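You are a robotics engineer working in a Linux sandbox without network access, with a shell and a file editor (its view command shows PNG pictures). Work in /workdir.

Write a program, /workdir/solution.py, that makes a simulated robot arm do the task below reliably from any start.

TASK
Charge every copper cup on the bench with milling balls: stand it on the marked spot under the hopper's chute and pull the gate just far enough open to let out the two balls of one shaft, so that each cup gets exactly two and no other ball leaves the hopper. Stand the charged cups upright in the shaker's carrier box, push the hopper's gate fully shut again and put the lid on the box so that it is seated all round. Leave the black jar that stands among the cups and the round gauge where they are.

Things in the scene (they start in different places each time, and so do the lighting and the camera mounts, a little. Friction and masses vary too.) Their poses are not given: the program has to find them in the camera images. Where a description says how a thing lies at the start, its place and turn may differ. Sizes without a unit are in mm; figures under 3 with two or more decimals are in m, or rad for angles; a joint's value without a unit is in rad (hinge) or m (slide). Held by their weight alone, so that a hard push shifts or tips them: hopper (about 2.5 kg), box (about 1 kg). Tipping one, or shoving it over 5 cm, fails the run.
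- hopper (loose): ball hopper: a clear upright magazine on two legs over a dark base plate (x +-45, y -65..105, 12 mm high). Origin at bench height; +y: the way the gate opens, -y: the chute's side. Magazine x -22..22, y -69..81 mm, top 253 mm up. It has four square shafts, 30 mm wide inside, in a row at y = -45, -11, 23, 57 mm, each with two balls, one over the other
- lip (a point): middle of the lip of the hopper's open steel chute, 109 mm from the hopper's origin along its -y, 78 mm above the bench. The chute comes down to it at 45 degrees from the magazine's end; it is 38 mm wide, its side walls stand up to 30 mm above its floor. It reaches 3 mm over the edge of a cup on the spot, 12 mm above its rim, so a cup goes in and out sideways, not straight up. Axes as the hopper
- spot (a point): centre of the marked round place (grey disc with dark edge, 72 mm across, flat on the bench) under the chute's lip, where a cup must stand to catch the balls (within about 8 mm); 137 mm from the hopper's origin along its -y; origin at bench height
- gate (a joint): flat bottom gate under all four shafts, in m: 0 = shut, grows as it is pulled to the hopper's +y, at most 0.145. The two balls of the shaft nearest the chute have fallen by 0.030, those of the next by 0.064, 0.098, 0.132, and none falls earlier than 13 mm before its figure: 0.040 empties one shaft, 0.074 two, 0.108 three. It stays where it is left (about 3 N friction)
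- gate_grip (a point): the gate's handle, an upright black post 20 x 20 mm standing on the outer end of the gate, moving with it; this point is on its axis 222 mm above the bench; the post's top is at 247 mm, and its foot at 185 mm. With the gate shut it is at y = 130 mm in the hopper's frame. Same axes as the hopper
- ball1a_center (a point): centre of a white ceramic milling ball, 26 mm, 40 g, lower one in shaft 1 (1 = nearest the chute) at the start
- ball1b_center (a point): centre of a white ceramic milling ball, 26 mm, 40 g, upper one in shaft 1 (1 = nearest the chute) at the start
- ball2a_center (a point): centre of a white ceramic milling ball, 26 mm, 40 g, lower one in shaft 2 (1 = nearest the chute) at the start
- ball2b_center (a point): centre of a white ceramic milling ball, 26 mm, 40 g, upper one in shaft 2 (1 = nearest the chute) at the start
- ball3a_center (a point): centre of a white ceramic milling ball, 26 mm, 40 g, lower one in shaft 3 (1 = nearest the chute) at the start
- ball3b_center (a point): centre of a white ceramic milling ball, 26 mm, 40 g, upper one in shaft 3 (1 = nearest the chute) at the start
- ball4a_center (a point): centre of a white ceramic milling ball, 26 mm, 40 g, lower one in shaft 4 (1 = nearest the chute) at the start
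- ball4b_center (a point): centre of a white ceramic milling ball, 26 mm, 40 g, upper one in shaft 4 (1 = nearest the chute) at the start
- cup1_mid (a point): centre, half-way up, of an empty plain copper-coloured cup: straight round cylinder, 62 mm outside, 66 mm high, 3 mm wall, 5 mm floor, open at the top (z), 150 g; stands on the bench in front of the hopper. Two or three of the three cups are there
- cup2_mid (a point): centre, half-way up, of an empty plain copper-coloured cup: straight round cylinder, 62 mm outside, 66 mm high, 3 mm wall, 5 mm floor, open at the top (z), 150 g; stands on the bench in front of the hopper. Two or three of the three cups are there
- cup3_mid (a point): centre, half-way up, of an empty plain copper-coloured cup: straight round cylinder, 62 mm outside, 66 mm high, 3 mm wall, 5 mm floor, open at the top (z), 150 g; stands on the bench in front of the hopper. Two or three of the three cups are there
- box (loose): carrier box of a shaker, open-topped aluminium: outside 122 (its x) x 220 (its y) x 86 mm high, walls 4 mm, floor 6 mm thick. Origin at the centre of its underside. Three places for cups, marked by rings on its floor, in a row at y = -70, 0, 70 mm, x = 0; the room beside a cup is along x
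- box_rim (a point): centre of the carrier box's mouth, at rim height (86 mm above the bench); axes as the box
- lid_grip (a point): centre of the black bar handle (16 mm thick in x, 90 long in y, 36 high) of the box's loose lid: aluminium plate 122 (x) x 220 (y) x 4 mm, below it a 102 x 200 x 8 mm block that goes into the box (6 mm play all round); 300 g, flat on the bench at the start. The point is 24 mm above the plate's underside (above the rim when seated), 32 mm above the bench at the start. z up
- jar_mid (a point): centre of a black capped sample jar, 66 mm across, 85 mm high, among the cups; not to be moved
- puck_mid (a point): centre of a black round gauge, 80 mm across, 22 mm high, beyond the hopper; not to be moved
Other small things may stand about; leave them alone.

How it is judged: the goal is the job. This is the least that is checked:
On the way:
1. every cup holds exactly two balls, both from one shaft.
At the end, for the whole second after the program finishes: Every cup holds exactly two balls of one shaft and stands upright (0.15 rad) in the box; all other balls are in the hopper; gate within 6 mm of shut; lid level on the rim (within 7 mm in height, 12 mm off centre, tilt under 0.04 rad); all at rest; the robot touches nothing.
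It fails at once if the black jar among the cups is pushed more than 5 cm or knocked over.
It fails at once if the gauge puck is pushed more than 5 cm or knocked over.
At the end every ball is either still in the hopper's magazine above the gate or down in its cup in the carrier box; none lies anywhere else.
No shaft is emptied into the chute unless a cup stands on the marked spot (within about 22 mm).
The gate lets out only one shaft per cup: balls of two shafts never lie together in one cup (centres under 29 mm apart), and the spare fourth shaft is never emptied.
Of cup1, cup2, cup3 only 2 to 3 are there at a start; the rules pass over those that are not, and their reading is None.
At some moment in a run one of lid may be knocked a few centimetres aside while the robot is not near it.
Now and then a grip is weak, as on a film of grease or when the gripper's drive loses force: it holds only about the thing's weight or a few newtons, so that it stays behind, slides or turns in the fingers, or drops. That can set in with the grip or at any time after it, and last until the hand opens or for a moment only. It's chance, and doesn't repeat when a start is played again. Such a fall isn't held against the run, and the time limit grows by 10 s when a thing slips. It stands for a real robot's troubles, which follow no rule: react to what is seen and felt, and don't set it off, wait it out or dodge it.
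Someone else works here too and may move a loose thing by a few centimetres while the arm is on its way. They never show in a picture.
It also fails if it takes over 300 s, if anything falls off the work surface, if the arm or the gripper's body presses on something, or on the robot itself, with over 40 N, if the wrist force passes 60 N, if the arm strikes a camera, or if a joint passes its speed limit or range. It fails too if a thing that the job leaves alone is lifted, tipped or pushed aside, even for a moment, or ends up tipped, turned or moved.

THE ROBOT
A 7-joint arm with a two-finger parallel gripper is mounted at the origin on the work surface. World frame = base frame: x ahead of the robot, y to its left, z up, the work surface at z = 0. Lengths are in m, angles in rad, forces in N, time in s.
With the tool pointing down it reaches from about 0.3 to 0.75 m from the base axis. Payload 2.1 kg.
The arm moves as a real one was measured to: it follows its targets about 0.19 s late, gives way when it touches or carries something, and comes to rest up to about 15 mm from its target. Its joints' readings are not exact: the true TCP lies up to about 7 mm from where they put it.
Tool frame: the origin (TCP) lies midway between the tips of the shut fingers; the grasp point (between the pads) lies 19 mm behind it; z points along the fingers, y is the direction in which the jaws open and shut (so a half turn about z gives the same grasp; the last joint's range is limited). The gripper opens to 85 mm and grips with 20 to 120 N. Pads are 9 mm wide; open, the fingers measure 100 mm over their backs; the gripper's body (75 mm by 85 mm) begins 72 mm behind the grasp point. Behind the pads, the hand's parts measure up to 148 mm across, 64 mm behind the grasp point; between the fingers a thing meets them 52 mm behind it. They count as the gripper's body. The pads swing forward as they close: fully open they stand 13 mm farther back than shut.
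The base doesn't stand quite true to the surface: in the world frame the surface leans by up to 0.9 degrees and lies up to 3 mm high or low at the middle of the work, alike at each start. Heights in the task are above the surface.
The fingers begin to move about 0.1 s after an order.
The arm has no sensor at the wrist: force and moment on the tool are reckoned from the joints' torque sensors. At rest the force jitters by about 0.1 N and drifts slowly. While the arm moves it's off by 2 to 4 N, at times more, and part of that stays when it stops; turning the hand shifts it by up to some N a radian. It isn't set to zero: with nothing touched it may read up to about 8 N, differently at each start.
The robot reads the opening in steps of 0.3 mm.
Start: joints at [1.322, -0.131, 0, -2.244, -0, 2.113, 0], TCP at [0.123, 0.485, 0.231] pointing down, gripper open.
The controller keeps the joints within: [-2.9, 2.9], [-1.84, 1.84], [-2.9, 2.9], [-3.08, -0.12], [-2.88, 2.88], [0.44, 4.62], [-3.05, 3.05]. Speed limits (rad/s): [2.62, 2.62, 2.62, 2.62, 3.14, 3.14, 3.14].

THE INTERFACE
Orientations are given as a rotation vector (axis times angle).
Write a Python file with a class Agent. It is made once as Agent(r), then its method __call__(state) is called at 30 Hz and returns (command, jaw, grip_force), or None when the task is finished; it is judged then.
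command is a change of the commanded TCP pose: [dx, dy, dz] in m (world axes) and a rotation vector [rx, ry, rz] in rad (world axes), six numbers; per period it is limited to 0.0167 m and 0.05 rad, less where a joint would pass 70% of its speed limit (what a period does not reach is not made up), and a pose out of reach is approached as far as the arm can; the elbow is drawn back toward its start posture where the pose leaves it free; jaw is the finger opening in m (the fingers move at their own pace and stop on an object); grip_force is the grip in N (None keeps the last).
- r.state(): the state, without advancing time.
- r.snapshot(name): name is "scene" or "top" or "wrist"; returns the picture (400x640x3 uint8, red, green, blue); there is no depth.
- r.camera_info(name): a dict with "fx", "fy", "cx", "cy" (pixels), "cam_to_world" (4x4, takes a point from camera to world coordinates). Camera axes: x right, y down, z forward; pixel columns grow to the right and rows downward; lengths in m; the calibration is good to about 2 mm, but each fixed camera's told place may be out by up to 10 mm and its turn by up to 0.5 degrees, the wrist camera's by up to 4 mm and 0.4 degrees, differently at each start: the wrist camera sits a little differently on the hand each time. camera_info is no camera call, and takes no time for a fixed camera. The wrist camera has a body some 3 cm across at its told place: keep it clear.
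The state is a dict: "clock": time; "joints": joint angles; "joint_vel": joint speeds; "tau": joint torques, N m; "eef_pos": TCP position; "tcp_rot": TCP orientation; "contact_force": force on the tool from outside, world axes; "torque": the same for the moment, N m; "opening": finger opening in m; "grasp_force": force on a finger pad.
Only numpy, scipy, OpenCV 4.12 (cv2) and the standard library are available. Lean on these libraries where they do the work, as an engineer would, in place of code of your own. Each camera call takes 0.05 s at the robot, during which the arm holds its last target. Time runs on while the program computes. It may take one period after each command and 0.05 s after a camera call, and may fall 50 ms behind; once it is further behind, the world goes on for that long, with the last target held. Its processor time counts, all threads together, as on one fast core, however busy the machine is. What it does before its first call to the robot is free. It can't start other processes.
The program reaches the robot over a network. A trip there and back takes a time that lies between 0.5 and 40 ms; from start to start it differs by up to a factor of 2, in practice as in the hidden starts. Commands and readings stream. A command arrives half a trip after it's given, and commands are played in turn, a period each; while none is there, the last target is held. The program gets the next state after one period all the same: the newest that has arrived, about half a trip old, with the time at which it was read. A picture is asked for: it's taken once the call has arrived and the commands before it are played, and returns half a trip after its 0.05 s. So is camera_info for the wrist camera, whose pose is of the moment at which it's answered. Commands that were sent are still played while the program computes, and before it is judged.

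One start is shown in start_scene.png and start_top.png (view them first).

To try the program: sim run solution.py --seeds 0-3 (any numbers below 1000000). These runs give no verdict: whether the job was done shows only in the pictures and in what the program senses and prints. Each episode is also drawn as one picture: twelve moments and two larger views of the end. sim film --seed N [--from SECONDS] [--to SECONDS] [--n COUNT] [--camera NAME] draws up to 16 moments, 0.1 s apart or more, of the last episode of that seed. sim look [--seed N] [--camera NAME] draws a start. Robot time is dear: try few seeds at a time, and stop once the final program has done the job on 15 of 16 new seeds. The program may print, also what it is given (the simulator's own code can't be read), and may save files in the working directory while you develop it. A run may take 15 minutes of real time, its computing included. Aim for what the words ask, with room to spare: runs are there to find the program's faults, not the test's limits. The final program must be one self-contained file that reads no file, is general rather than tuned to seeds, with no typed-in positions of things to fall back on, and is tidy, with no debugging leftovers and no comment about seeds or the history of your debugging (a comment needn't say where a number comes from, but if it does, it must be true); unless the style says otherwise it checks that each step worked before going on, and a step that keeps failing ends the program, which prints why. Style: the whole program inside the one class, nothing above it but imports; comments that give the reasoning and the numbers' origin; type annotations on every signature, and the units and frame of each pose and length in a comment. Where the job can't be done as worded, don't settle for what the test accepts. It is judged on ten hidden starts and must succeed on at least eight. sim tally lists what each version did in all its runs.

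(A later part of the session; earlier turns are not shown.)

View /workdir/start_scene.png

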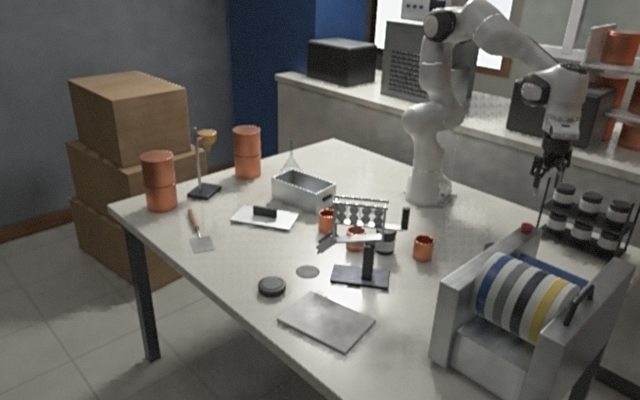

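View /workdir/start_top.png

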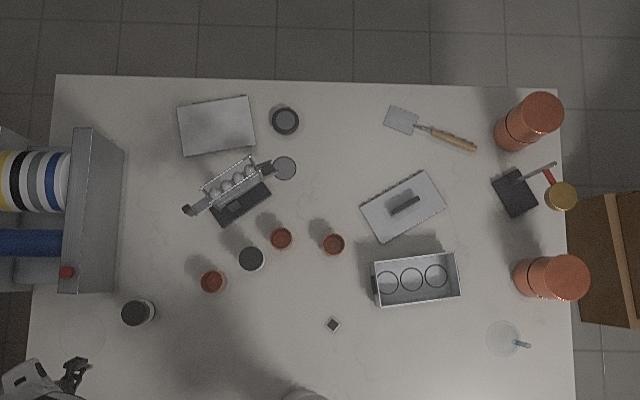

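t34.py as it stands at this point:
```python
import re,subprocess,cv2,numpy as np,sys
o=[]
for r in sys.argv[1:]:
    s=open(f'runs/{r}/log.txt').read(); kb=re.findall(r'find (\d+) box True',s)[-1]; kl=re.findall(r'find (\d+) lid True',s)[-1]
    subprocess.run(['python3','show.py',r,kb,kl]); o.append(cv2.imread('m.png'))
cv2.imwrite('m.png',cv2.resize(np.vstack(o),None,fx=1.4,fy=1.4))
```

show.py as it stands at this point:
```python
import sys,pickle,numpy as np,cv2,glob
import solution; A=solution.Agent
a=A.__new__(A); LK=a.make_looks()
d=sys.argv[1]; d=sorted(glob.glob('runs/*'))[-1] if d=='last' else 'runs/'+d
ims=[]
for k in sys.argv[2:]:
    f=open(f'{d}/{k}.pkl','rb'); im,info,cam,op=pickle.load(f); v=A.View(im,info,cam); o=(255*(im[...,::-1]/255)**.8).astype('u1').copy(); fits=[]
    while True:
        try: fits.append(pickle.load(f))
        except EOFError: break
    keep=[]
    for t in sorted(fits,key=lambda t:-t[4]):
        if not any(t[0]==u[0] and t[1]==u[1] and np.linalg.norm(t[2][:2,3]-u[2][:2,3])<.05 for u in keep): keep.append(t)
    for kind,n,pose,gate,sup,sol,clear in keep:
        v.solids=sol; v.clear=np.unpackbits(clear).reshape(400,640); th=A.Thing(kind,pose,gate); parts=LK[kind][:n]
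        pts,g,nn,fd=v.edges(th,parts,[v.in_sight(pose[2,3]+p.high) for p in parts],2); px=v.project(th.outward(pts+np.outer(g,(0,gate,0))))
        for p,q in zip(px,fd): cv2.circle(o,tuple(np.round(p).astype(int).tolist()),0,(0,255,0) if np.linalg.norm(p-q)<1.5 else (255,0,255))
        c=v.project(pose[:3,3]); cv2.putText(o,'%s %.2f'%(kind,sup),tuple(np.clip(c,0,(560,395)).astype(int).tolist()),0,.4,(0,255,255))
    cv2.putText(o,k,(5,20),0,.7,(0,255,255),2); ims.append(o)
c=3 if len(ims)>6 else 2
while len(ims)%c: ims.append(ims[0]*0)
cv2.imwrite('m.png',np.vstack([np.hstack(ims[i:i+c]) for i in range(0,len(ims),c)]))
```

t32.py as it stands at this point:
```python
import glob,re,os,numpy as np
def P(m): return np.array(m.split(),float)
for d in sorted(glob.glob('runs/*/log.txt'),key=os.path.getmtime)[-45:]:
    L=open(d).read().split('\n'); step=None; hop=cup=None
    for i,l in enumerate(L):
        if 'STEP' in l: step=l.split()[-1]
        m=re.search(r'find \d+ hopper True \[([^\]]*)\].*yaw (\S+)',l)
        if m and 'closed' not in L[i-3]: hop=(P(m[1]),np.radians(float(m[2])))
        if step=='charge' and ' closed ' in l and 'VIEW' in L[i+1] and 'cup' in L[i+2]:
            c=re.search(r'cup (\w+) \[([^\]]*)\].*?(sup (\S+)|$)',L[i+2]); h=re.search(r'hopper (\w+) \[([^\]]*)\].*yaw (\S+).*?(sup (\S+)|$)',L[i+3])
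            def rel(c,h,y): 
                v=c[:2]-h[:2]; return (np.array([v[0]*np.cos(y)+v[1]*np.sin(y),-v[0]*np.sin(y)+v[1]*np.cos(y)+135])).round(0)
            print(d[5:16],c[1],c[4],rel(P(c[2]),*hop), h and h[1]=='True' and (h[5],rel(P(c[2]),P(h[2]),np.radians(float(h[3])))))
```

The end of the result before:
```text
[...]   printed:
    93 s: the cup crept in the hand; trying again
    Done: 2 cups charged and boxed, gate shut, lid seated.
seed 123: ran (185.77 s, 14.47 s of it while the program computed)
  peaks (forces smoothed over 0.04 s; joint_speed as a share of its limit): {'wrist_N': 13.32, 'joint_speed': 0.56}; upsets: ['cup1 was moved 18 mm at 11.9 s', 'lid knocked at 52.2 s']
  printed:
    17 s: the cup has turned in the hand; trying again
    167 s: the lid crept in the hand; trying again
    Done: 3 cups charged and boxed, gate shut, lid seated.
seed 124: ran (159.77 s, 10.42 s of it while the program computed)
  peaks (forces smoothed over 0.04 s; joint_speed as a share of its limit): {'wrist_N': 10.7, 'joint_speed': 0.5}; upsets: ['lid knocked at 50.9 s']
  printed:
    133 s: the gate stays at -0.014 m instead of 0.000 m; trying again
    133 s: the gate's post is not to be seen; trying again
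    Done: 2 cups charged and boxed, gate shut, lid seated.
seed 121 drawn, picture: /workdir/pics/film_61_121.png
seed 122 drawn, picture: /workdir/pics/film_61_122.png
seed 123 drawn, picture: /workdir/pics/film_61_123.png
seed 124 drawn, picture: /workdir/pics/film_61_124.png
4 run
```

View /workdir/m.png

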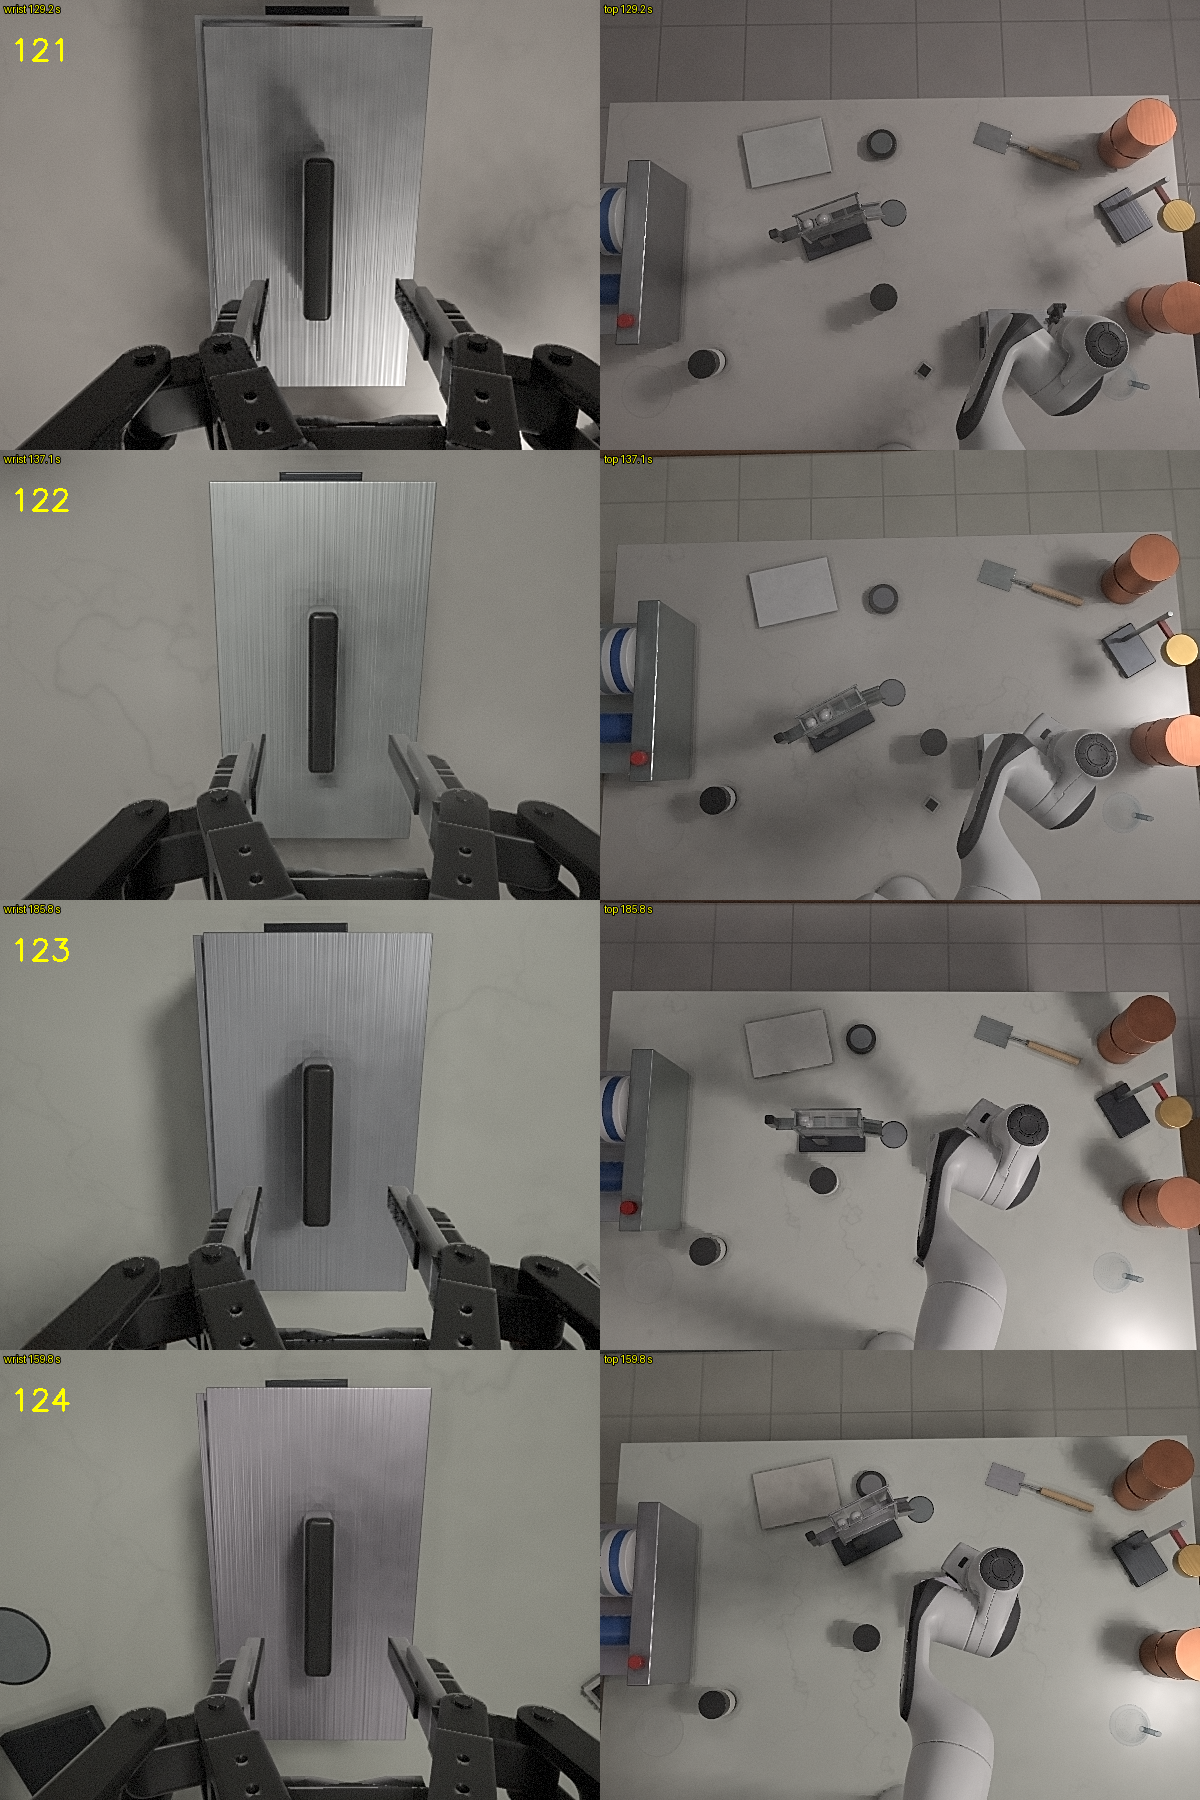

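```bash
cd /workdir && for s in 121:129.1 123:185.7 124:159.7; do sim film --seed ${s%:*} --from ${s#*:} --to ${s#*:} --n 1 --camera scene; done; sim film --seed 124 --from 96 --to 141 --n 16 --camera wrist; python3 - <<'E'
import cv2,glob,os,numpy as np
f=sorted(glob.glob('pics/part_*'),key=os.path.getmtime)[-4:]; print(f)
cv2.imwrite('m.png',np.hstack([cv2.resize(cv2.imread(x)[140:290,220:380],None,fx=4,fy=4,interpolation=cv2.INTER_CUBIC) for x in f[:3]])); cv2.imwrite('m2.png',cv2.imread(f[3]))
E
```

View /workdir/m.png

View /workdir/m2.png

```text
picture: /workdir/pics/part_5_121.png
picture: /workdir/pics/part_6_123.png
picture: /workdir/pics/part_7_124.png
picture: /workdir/pics/part_8_124.png
['pics/part_5_121.png', 'pics/part_6_123.png', 'pics/part_7_124.png', 'pics/part_8_124.png']
```

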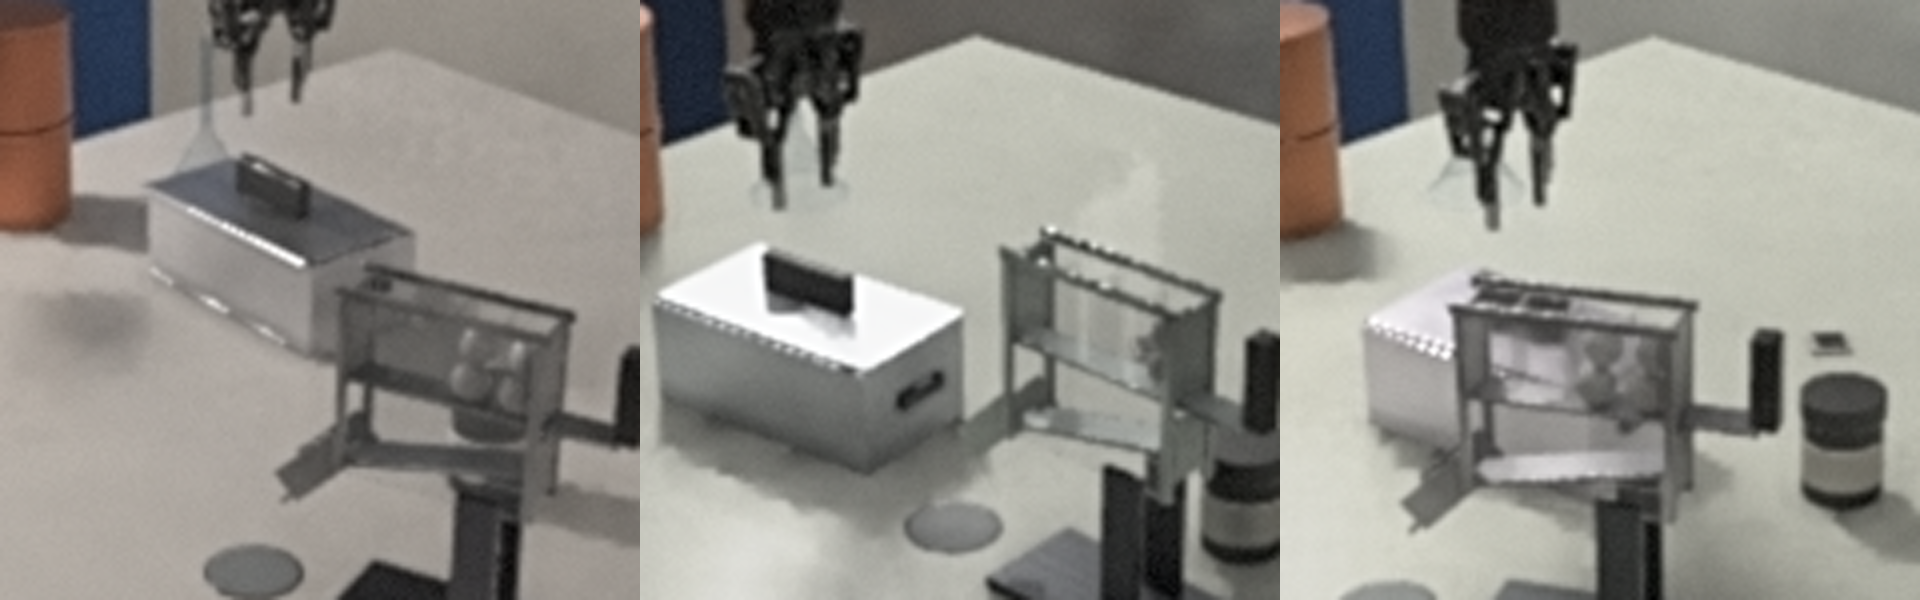

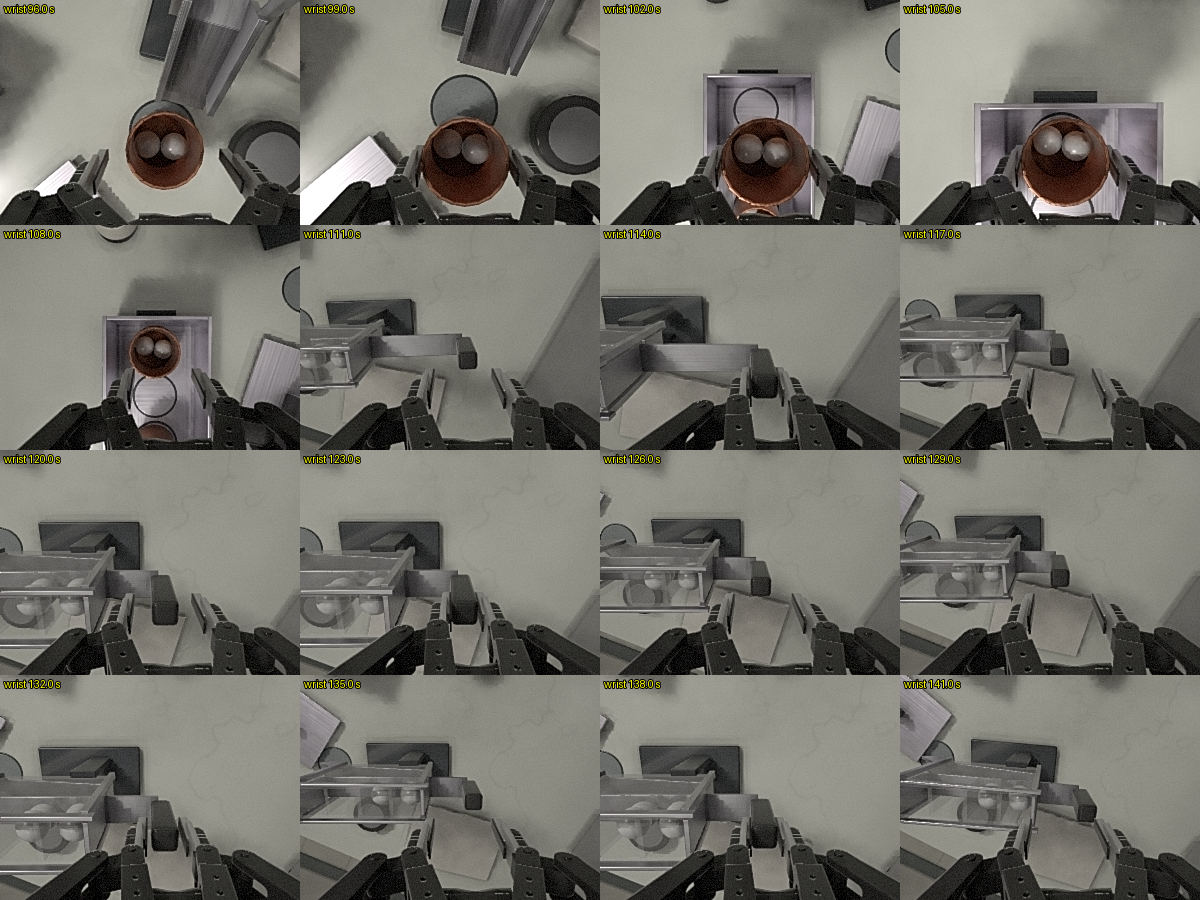

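```bash
cd /workdir && cat > short.py <<'E'

_D=Agent
class Agent(_D):
    def peek(s,tag):
        s.say('PEEK',tag,(s.measured()[:3,3]*1e3).round(1),'F',s.state['contact_force'].round(1))
        h=s.hold.copy(); v=yield from s.look()
        if s.held: s.say('   lid',(s.lid.pose[:3,3]*1e3).round(1))
        else: s.find(v,s.lid)
    def rub_in(s):
        yield from s.peek('before rub'); yield from super().rub_in(); yield from s.peek('after rub')
    def open_hand(s,o):
        was=s.held; yield from super().open_hand(o)
        if was is s.lid: yield from s.peek('opened')
    def run(s):
        yield from s.survey()
        try:
            s.gate_zero=None; yield from s.move_gate(0.0,s.all_of('cup')[0])
        except s.Mishap as m: print(m)
        yield from s.travel(np.r_[s.box.xy,0.15,s.box.yaw+np.pi/2,-.26]); yield from s.measure(s.box)
        for _ in range(4):
            try:
                s.firm=np.eye(6); s.glance(); yield from (s.set_down() if s.held and s.failing else s.cover())
                if s.covered: break
            except s.Mishap as m: print(m)
E
cat dev.py short.py > devS.py; sim run devS.py --seeds 121,123,124 2>&1 | tail -30
```

```text
seed 121: ran (38.75 s, 6.72 s of it while the program computed)
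  peaks (forces smoothed over 0.04 s; joint_speed as a share of its limit): {'wrist_N': 7.75, 'joint_speed': 0.48}
  printed:
    DIR /workdir/runs/23582471257
seed 123: ran (35.36 s, 6.37 s of it while the program computed)
  peaks (forces smoothed over 0.04 s; joint_speed as a share of its limit): {'wrist_N': 7.02, 'joint_speed': 0.59}; upsets: ['cup1 was moved 18 mm at 12.9 s']
  printed:
    DIR /workdir/runs/23582448409
seed 124: ran (31.5 s, 5.03 s of it while the program computed)
  peaks (forces smoothed over 0.04 s; joint_speed as a share of its limit): {'wrist_N': 5.68, 'joint_speed': 0.59}
  printed:
    DIR /workdir/runs/23582450145
seed 121 drawn, picture: /workdir/pics/film_64_121.png
seed 123 drawn, picture: /workdir/pics/film_64_123.png
seed 124 drawn, picture: /workdir/pics/film_64_124.png
3 run
```

```bash
cd /workdir && for r in 23582471257 23582448409 23582450145; do echo == $r; grep -v "^4\.\|^5\.\|find [0-9]* cup\|jar\|puck" runs/$r/log.txt | cut -c1-150; done; python3 t34.py 23582471257 23582448409 23582450145; cp m.png m2.png; python3 show.py 23582450145 4 5 6
```

View /workdir/m2.png

View /workdir/m.png

```text
== 23582471257
0.0 VIEW 1 [0.123 0.481 0.239 1.322 0.   ]
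0.0 VIEW 2 [0.123 0.481 0.239 1.322 0.   ]
8.6 VIEW 3 [0.535 0.016 0.36  0.    0.   ]
8.6   find 3 box True [ 326.5 -312.6    0.7] d [13.5 32.4  0.7] yaw -3.8 g 0.0 sup 0.80 tilt 0.000
8.6   find 3 hopper True [591.4 112.3  -0.3] d [11.4 -4.7 -0.3] yaw 17.4 g 0.5 sup 0.98 tilt 0.004
8.6   find 3 lid True [ 570.2 -321.4    0.8] d [ 2.2 -9.4  0.8] yaw 68.6 g 0.0 sup 0.80 tilt 0.013
8.6   find 3 box False [ 320.9 -349.4    0. ] d [0. 0. 0.] yaw -4.0 g 0.0 [0.0, 0.28]
8.6   find 3 hopper True [591.5 112.1  -0.7] d [ 3.6 -0.5 -0.7] yaw 17.5 g 0.0 sup 0.91 tilt 0.000
8.6   find 3 lid True [ 570.1 -321.5    0.8] d [-5.8 -5.1  0.8] yaw 68.6 g 0.0 sup 0.80 tilt 0.013
11.8 VIEW 4 [0.553 0.236 0.283 0.305 0.   ]
11.8   find 4 hopper True [587.4 118.1   5.5] d [-4.   6.   6.2] yaw 17.7 g -0.1 sup 0.66 tilt 0.010
11.8   gate -0.0 [0.0, 0.01, 0.09, 0.02, 0.33, 0.48, 0.15, 0.0, 0.0, 0.0, 0.0]
16.1 VIEW 5 [ 0.321 -0.349  0.15   1.501 -0.26 ]
16.1   find 5 box True [ 322.8 -344.6   -6.3] d [ 1.8  4.7 -6.3] yaw -3.0 g 0.0 sup 0.98 tilt 0.019
16.1 VIEW 6 [ 0.321 -0.349  0.15   1.501 -0.26 ]
16.1   find 6 lid True [ 577.4 -318.6   -0.4] d [ 7.3  2.9 -1.2] yaw 69.2 g 0.0 sup 0.96 tilt 0.000
20.1 VIEW 7 [ 0.57  -0.321  0.1   -0.374  0.   ]
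20.1   find 7 lid True [ 578.8 -311.9   -2. ] d [ 8.7  9.6 -2.7] yaw 69.1 g 0.0 sup 0.69 tilt 0.004
21.8 close [ 0.579 -0.312  0.022 -0.365  0.   ] [-0.9  0.9  1. ]
22.3 closed 0.013923000000000001 47.68111133265734
22.5 VIEW 8 [ 0.579 -0.312  0.022 -0.365  0.   ]
22.5   hold [ -1.6  -0.  -12.4] sup 0.72 tilt [0.002 0.   ]
23.4 VIEW 9 [ 0.579 -0.312  0.042 -0.365  0.   ]
23.4   hold [ -1.4  -0.1 -11.6] sup 0.69 tilt [ 0.004 -0.001]
26.6 VIEW 10 [ 0.422 -0.351  0.17  -1.626  0.   ]
26.6   hold [ -1.5  -0.3 -12.2] sup 0.60 tilt [-0.005 -0.005]
26.6   find 10 box True [ 319.1 -341.7   -2.7] d [-3.7  2.9  3.7] yaw -3.4 g 0.0 sup 0.94 tilt 0.001
29.0 PUT [ 0.319 -0.343  0.103 -1.628  0.   ] 0.05 [[-0.0, -0.0, 0.075]] [[0.0, 0.0, 0.02]] 0.016
31.3 touch -3.6 xyerr [ 1.2 -1.1]
31.3 PEEK before rub [ 319.9 -344.3   99.6] F [-0.1  1.   2.1]
31.5 VIEW 11 [ 0.319 -0.343  0.1   -1.628  0.   ]
31.5   hold [ -1.7  -0.2 -13.1] sup 0.68 tilt [-0.001 -0.   ]
31.5    lid [ 320.1 -342.6   72.6]
35.1 PEEK after rub [ 317.6 -342.8  100.1] F [-0.4 -1.1 -3.5]
35.2 VIEW 12 [ 0.319 -0.343  0.1   -1.628  0.   ]
35.2   hold [ -1.9  -0.1 -14.1] sup 0.76 tilt [-0.015 -0.003]
35.2    lid [ 318.6 -341.    74.2]
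35.7 PEEK opened [ 320.1 -345.3  102.3] F [-0.7  0.1  0.5]
35.9 VIEW 13 [ 0.319 -0.343  0.1   -1.628  0.   ]
35.9   find 13 lid True [ 318.9 -340.9   74.1] d [ 0.3  0.1 -0.1] yaw -2.9 g 0.0 sup 0.83 tilt 0.014
37.3 VIEW 14 [ 0.319 -0.343  0.175 -1.628  0.   ]
37.3   find 14 lid True [ 317.2 -344.4   73. ] d [-1.7 -3.5 -1.1] yaw -3.0 g 0.0 sup 0.96 tilt 0.008
== 23582448409
0.0 VIEW 1 [0.123 0.481 0.239 1.322 0.   ]
0.0 VIEW 2 [0.123 0.481 0.239 1.322 0.   ]
8.4 VIEW 3 [0.473 0.102 0.36  0.    0.   ]
8.4   find 3 box True [ 490.2 -232.3   -5.2] d [-20.8 -19.3  -5.2] yaw 4.8 g 0.0 sup 0.95 tilt 0.021
8.4   find 3 hopper True [559.2 121.5   0.5] d [ -8.8 -22.5   0.5] yaw -2.1 g -0.7 sup 0.93 tilt 0.011
8.4   find 3 lid True [681.9 -93.3  -0. ] d [-18.1 -24.3  -0. ] yaw -7.8 g 0.0 sup 0.87 tilt 0.003
8.4   find 3 box True [ 490.2 -232.3   -5.3] d [-9.4 -0.6 -5.3] yaw 4.8 g 0.0 sup 1.00 tilt 0.011
8.4   find 3 hopper True [559.2 121.8   0.8] d [ 2.6 -3.5  0.8] yaw -2.1 g -1.0 sup 0.98 tilt 0.010
8.4   find 3 lid True [682.2 -93.2  -0.5] d [-6.4 -5.4 -0.5] yaw -7.9 g 0.0 sup 0.85 tilt 0.003
11.0 VIEW 4 [ 0.564  0.251  0.285 -0.037  0.   ]
11.0   find 4 hopper True [558.2 128.2   4.4] d [-0.9  6.4  3.6] yaw -1.9 g -1.0 sup 0.95 tilt 0.013
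11.0   gate -1.3 [0.0, 0.18, 0.08, 0.0, 0.92, 0.87, 0.89, 0.0, 0.0, 0.0, 0.0]
14.7 VIEW 5 [ 0.49  -0.232  0.15   1.654 -0.26 ]
14.7   find 5 box True [ 499.7 -226.4   -3.7] d [9.5 5.9 1.7] yaw 5.5 g 0.0 sup 0.91 tilt 0.014
14.7 VIEW 6 [ 0.49  -0.232  0.15   1.654 -0.26 ]
14.7   find 6 lid True [684.8 -85.7   0.5] d [2.6 7.4 1. ] yaw -4.9 g 0.0 sup 0.90 tilt 0.000
17.3 VIEW 7 [ 0.682 -0.093  0.099  1.433  0.   ]
17.3   find 7 lid True [688.3 -79.8  -1.3] d [ 6.1 13.3 -0.8] yaw -7.3 g 0.0 sup 0.96 tilt 0.014
18.3 VIEW 8 [ 0.688 -0.08   0.098  1.444  0.   ]
18.3   find 8 lid True [687.6 -81.2  -0.1] d [-0.7 -1.3  1.2] yaw -7.5 g 0.0 sup 0.92 tilt 0.024
19.9 close [ 0.688 -0.081  0.024  1.44   0.   ] [-1.3  0.3  1.2]
20.4 closed 0.013923000000000001 47.91663467301987
20.6 VIEW 9 [ 0.688 -0.081  0.024  1.44   0.   ]
20.6   hold [ -0.1  -0.3 -13.5] sup 0.91 tilt [-0.002 -0.02 ]
21.6 VIEW 10 [ 0.688 -0.081  0.044  1.44   0.   ]
21.6   hold [ -0.1  -0.3 -13.4] sup 0.89 tilt [ 0.    -0.016]
23.5 VIEW 11 [ 0.599 -0.217  0.171  1.662  0.   ]
23.5   hold [ -0.1  -0.2 -13.6] sup 0.93 tilt [ 0.006 -0.014]
23.5   find 11 box True [ 498.5 -226.4   -1.7] d [-1.1  0.1  1.9] yaw 5.3 g 0.0 sup 0.94 tilt 0.002
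25.7 PUT [ 0.499 -0.226  0.103  1.671  0.   ] 0.05 [[-0.0, 0.0, 0.075]] [[0.0, 0.0, 0.02]] 0.016
28.7 touch -2.1 xyerr [ 0.5 -0.4]
28.7 PEEK before rub [ 499.2 -226.6  100.6] F [-3.3 -1.2 -1.6]
28.8 VIEW 12 [ 0.499 -0.226  0.101  1.671  0.   ]
28.8   hold [  0.1  -0.2 -13.5] sup 0.94 tilt [ 0.003 -0.019]
28.8    lid [ 498.8 -225.8   74.4]
32.1 PEEK after rub [ 497.5 -225.6  102.8] F [-4.8 -0.7 -3.5]
32.3 VIEW 13 [ 0.499 -0.226  0.102  1.671  0.   ]
32.3   hold [ -0.1  -0.2 -13.9] sup 0.91 tilt [-0.001 -0.017]
32.3    lid [ 497.7 -225.2   76.7]
32.7 PEEK opened [ 500.8 -227.1  105.4] F [-3.9 -0.6 -1. ]
32.9 VIEW 14 [ 0.499 -0.226  0.102  1.671  0.   ]
32.9   find 14 lid True [ 497.7 -225.5   74.5] d [-0.1 -0.3 -2.3] yaw 5.7 g 0.0 sup 0.89 tilt 0.021
33.9 VIEW 15 [ 0.499 -0.226  0.177  1.671  0.   ]
33.9   find 15 lid True [ 492.6 -225.2   72.4] d [-5.   0.3 -2. ] yaw 5.4 g 0.0 sup 0.89 tilt 0.014
== 23582450145
0.0 VIEW 1 [0.123 0.481 0.239 1.322 0.   ]
0.0 VIEW 2 [0.123 0.481 0.239 1.322 0.   ]
7.2 VIEW 3 [0.541 0.189 0.36  0.    0.   ]
7.2   find 3 box True [ 506.4 -174.6   -2. ] d [-25.6  -9.6  -2. ] yaw 6.7 g 0.0 sup 0.98 tilt 0.014
7.2   find 3 hopper True [655.1 136.4   4.6] d [-14.9 -10.6   4.6] yaw 24.1 g -0.7 sup 1.00 tilt 0.007
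7.2   find 3 lid True [ 679.8 -207.2    2. ] d [-26.2 -12.2   2. ] yaw 11.1 g 0.0 sup 0.63 tilt 0.008
7.2   find 3 box True [ 506.  -174.8   -2.1] d [-5.6 -0.2 -2.1] yaw 6.8 g 0.0 sup 0.99 tilt 0.006
7.2   find 3 hopper True [655.4 137.7   4.3] d [5.7 0.3 4.3] yaw 24.2 g -1.3 sup 0.97 tilt 0.003
7.2   find 3 lid True [ 681.5 -204.2    2. ] d [-4.1  0.4  2. ] yaw 11.9 g 0.0 sup 0.67 tilt 0.007
9.4 VIEW 4 [0.603 0.255 0.288 0.422 0.   ]
9.4   find 4 hopper True [656.1 138.9   7.4] d [0.7 1.3 3.2] yaw 24.2 g -0.5 sup 0.94 tilt 0.009
9.4   gate -0.6 [0.0, 0.0, 0.05, 0.0, 0.89, 0.89, 0.08, 0.03, 0.03, 0.0, 0.0]
12.5 VIEW 5 [ 0.506 -0.175  0.15   1.689 -0.26 ]
12.5   find 5 box True [ 515.7 -171.4   -2.4] d [ 9.6  3.4 -0.3] yaw 7.3 g 0.0 sup 0.96 tilt 0.010
12.5 VIEW 6 [ 0.506 -0.175  0.15   1.689 -0.26 ]
12.5   find 6 lid True [ 685.7 -204.1    2. ] d [4.2 0.1 0. ] yaw 11.8 g 0.0 sup 0.90 tilt 0.000
14.8 VIEW 7 [ 0.682 -0.204  0.101  1.778  0.   ]
14.8   find 7 lid True [ 690.1 -197.1   -3.6] d [ 8.6  7.1 -5.6] yaw 12.2 g 0.0 sup 0.86 tilt 0.010
16.7 close [ 0.69  -0.197  0.02   1.784  0.   ] [-0.9  0.4 -0.3]
17.3 closed 0.014196 46.90117418562295
17.4 VIEW 8 [ 0.69  -0.197  0.02   1.784  0.   ]
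17.4   hold [ -1.5  -0.2 -16.5] sup 0.89 tilt [ 0.013 -0.02 ]
18.4 VIEW 9 [ 0.69  -0.197  0.04   1.784  0.   ]
18.4   hold [ -1.4  -0.1 -16.4] sup 0.94 tilt [ 0.011 -0.02 ]
20.4 VIEW 10 [ 0.615 -0.157  0.169  1.695  0.   ]
20.4   hold [ -1.5  -0.1 -16.1] sup 0.90 tilt [ 0.015 -0.02 ]
20.4   find 10 box True [ 513.6 -169.5   -0.4] d [-2.1  1.9  2. ] yaw 7.1 g 0.0 sup 0.96 tilt 0.004
22.1 PUT [ 0.514 -0.168  0.102  1.691  0.   ] 0.05 [[-0.0, 0.0, 0.075]] [[0.0, 0.0, 0.02]] 0.016
24.8 touch -3.5 xyerr [ 0.8 -0.4]
24.8 PEEK before rub [ 514.3 -168.3   98.1] F [-2.9  2.3  0.7]
25.0 VIEW 11 [ 0.514 -0.168  0.098  1.691  0.   ]
25.0   hold [ -1.6  -0.  -16.5] sup 0.89 tilt [ 0.009 -0.019]
25.0    lid [ 514.1 -169.1   74.7]
28.4 PEEK after rub [ 512.3 -167.6   99.8] F [-0.5  0.6 -3.8]
28.5 VIEW 12 [ 0.514 -0.168  0.099  1.691  0.   ]
28.5   hold [ -1.4  -0.1 -16.3] sup 0.90 tilt [ 0.006 -0.018]
28.5    lid [ 512.6 -168.4   76.1]
28.9 PEEK opened [ 516.  -168.8  102.7] F [-2.   2.3 -1.2]
29.1 VIEW 13 [ 0.514 -0.168  0.099  1.691  0.   ]
29.1   find 13 lid True [ 512.4 -168.5   74.4] d [-0.2 -0.1 -1.8] yaw 7.1 g 0.0 sup 0.90 tilt 0.025
30.1 VIEW 14 [ 0.514 -0.168  0.174  1.691  0.   ]
30.1   find 14 lid True [ 507.9 -169.6   73.7] d [-4.5 -1.  -0.7] yaw 6.9 g 0.0 sup 0.94 tilt 0.020
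```

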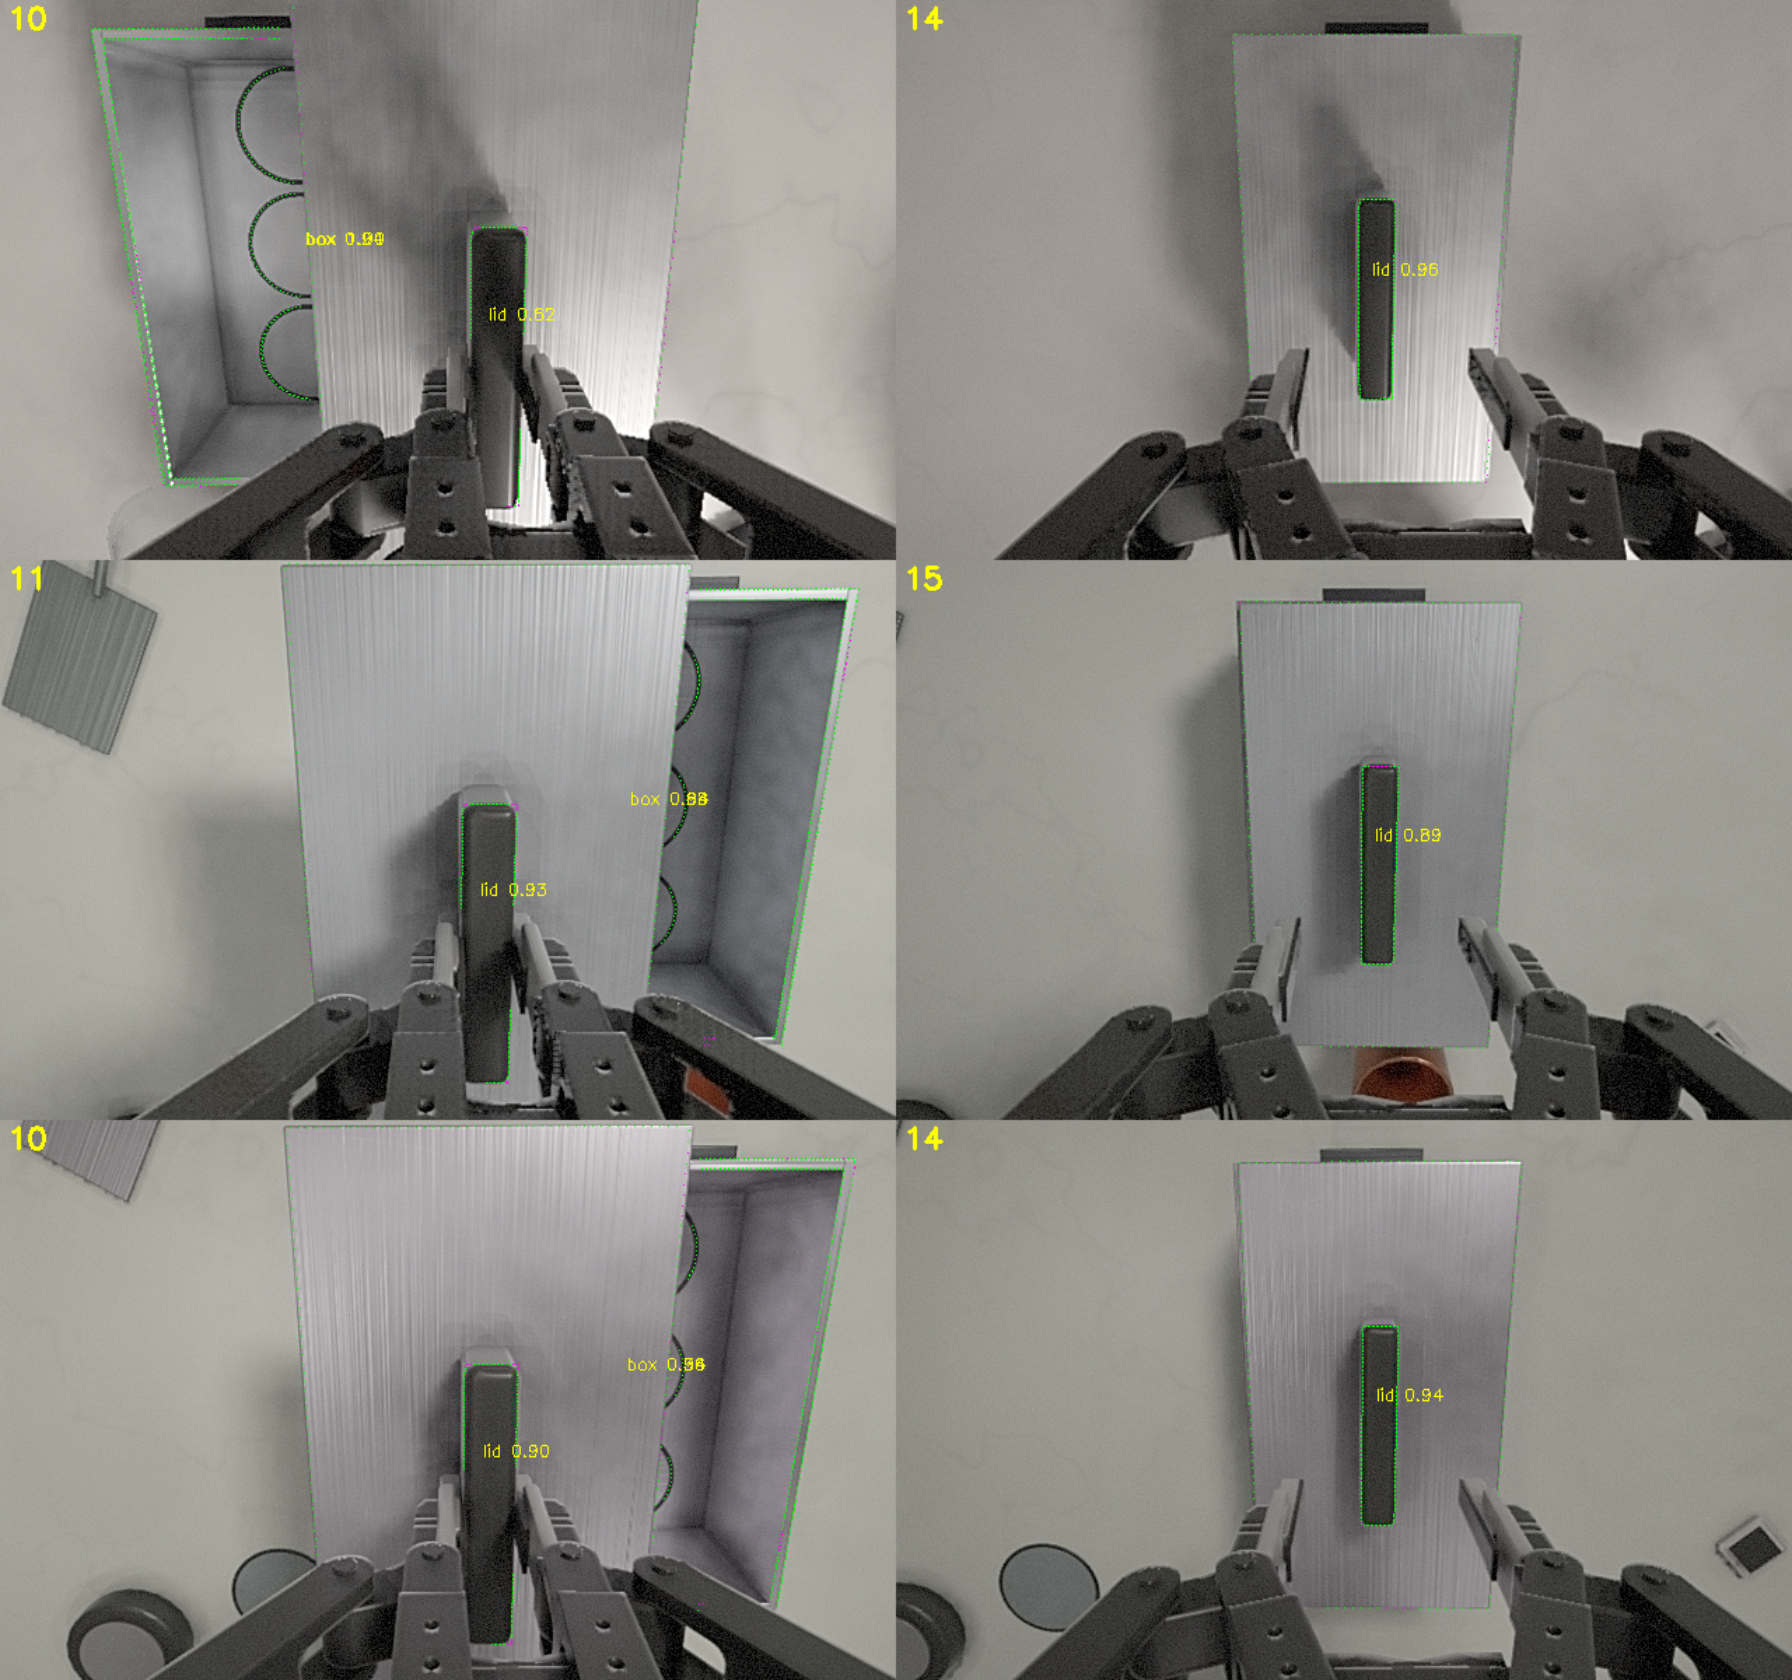

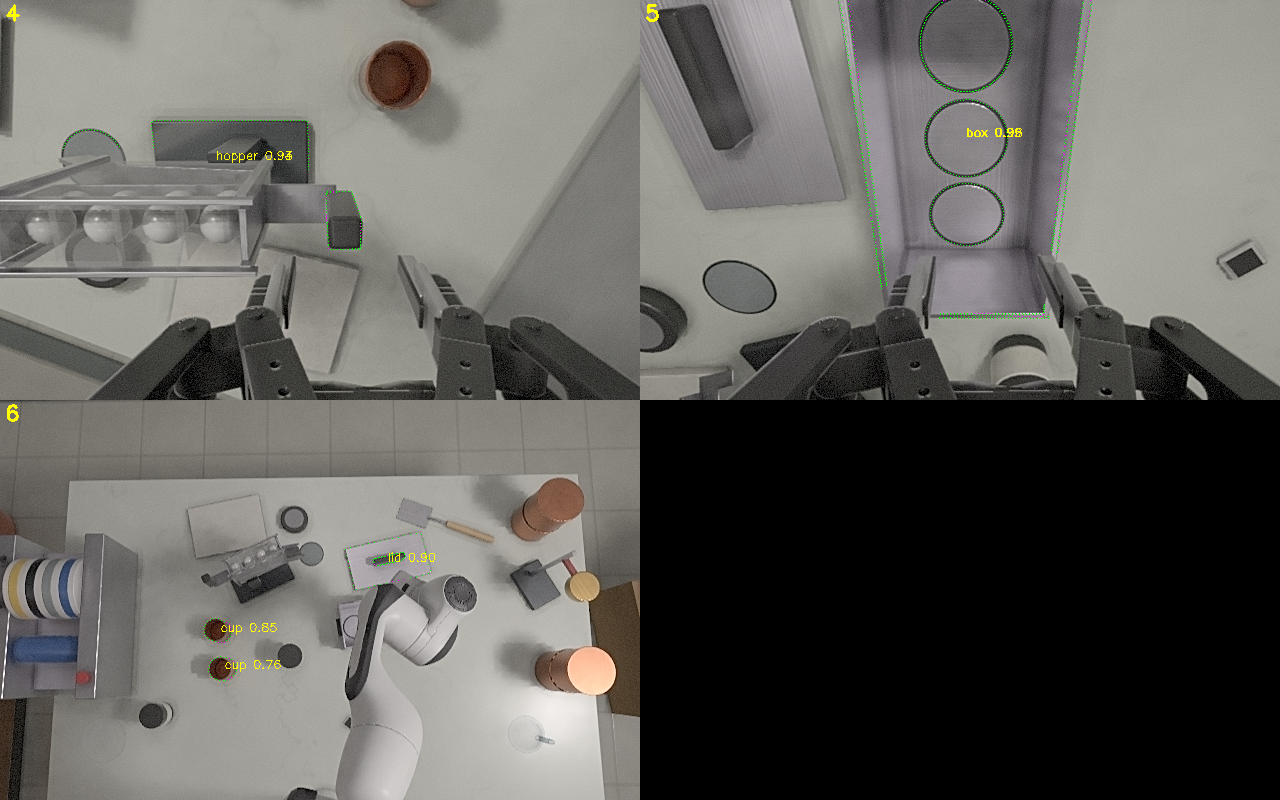

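```bash
cd /workdir && cat > t36.py <<'E'
import glob,re,os,numpy as np
V=[]
for p in sorted(glob.glob('runs/*/log.txt'),key=os.path.getmtime):
    s=open(p).read()
    if 'STEP shut_gate' not in s: continue
    g=[float(x) for x in re.findall(r'  gate (-?[\d.]+)',s)]; z=[x for x in g[:3] if x<15]
    sh=[float(x) for x in re.findall(r'  gate (-?[\d.]+)',s[s.index('STEP shut_gate'):]) if float(x)<20]
    print(p[5:16],z,sh,[x for x in g if x>20]); V.append((z[-1],sh[-1])) if sh else 0
V=np.array(V); print(V.mean(0),V.std(0),np.corrcoef(V.T)[0,1])
E
python3 t36.py; cat t14.py
```

```text
226432813/l [1.1] [-3.9] [40.9, 40.3, 75.1, 75.2]
226432711/l [2.8] [-2.5] [41.5, 42.1, 72.9, 73.0]
226877811/l [-0.1] [-0.1] [40.1, 40.6, 72.8, 72.6]
226877588/l [1.5] [-0.3] [42.2, 42.3, 74.8, 74.4, 108.2, 107.2]
226877879/l [-0.0] [-0.2] [41.4, 42.3, 71.7, 72.2, 108.3, 108.4]
227665553/l [0.6] [0.1] [42.8, 34.3, 76.2, 81.3]
227665651/l [-0.9] [-4.5] [41.7, 39.8, 77.7, 75.1, 109.5, 111.9]
227665652/l [-0.1] [-6.3] [43.4, 43.8, 75.3, 74.7, 110.0, 108.9]
228187181/l [0.4] [-0.8] [39.5, 40.4, 75.6, 73.5]
228675729/l [0.3] [-0.2] [42.9, 42.8, 75.0, 73.3]
228675732/l [1.2] [0.1] [43.0, 43.1, 75.0, 75.3, 110.0, 109.3]
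228676975/l [1.0] [-4.0] [44.0, 43.1, 75.0, 72.2, 72.4, 109.4, 109.2]
229356537/l [0.7] [2.0] [41.1, 40.0, 73.9, 71.7]
229356595/l [0.3] [-0.4] [41.5, 41.9, 74.0, 74.0]
229356593/l [0.1] [-2.4] [42.4, 41.4, 74.0, 71.9]
23075632416 [-0.8] [-2.2] [41.5, 41.4, 74.4, 73.7]
23075633336 [-0.5] [0.3] [43.0, 43.2, 43.5, 42.4, 74.5, 73.2]
23133783410 [-0.6] [-0.3] [42.6, 43.0, 73.6, 71.9]
23133759506 [1.5, 2.9, 3.1] [-0.3] [42.7, 41.6, 76.0, 75.5, 108.8, 108.1]
23323289486 [1.9] [-0.2] [42.6, 42.4, 78.1, 74.2]
23323319634 [0.3] [-0.8] [42.1, 42.0, 71.8, 71.8]
23323304627 [0.2] [-2.4] [41.0, 40.3, 74.0, 73.5, 72.2, 108.9, 108.4]
23397173799 [-0.1] [-1.2] [42.5, 42.5, 74.8, 74.6, 108.5, 107.9]
23397159607 [-0.0] [8.3, -2.2] [40.7, 40.6, 74.0, 72.0, 107.8, 106.4]
23441405015 [1.1] [-0.6] [42.7, 42.7, 42.3, 76.6, 76.0]
23441405626 [0.6] [-1.2] [43.6, 43.6, 74.3, 73.1]
23441373419 [1.2, 0.2] [-1.2] [39.5, 41.7, 39.8, 74.3, 74.3, 72.8, 107.4, 106.3]
23441404039 [1.2] [-5.7] [40.2, 40.1, 72.7, 71.0, 106.3, 107.0]
[ 0.55357143 -1.47857143] [0.94206541 1.89460835] 0.08259735104672003
from t11 import *
import re,time
rng=np.random.default_rng(0)
kinds=sys.argv[1]
for d in sys.argv[2:]:
  for l in open(f'runs/{d}/log.txt'):
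    m=re.search(r'find (\d+) (%s) True'%kinds,l)
    if not m or int(m[1])<4: continue
    im,v,th=load(d,m[1],m[2]); cam=v.camera.copy()
    if cam[2,3]>1: continue
    sol=v.solids; a.looks=LK; a.solids=lambda w=(): sol; a.things=[th]; a.box=None; a.in_box=lambda t: t.pose[2,3]>.05; o=''
    for i in range(3):
        v.camera=cam.copy(); v.tcp=(cam@np.array([.011,.116,.146,1]))[:3]; t=A.Thing(th.kind,A.upright(th.pose[:3,3]+rng.normal(0,.005,3),th.yaw+rng.normal(0,.01)),th.gate); a.things=[t]
        t0=time.process_time(); ok=a.find(v,t); o+=' | %s %.2f t%.1f'%((t.pose[:3,3]*1e3).round(1),t.support*ok,t.tilt*57)
    print(m[1],m[2],o,'%.2fs'%(time.process_time()-t0),l.split('sup')[1].strip())
```

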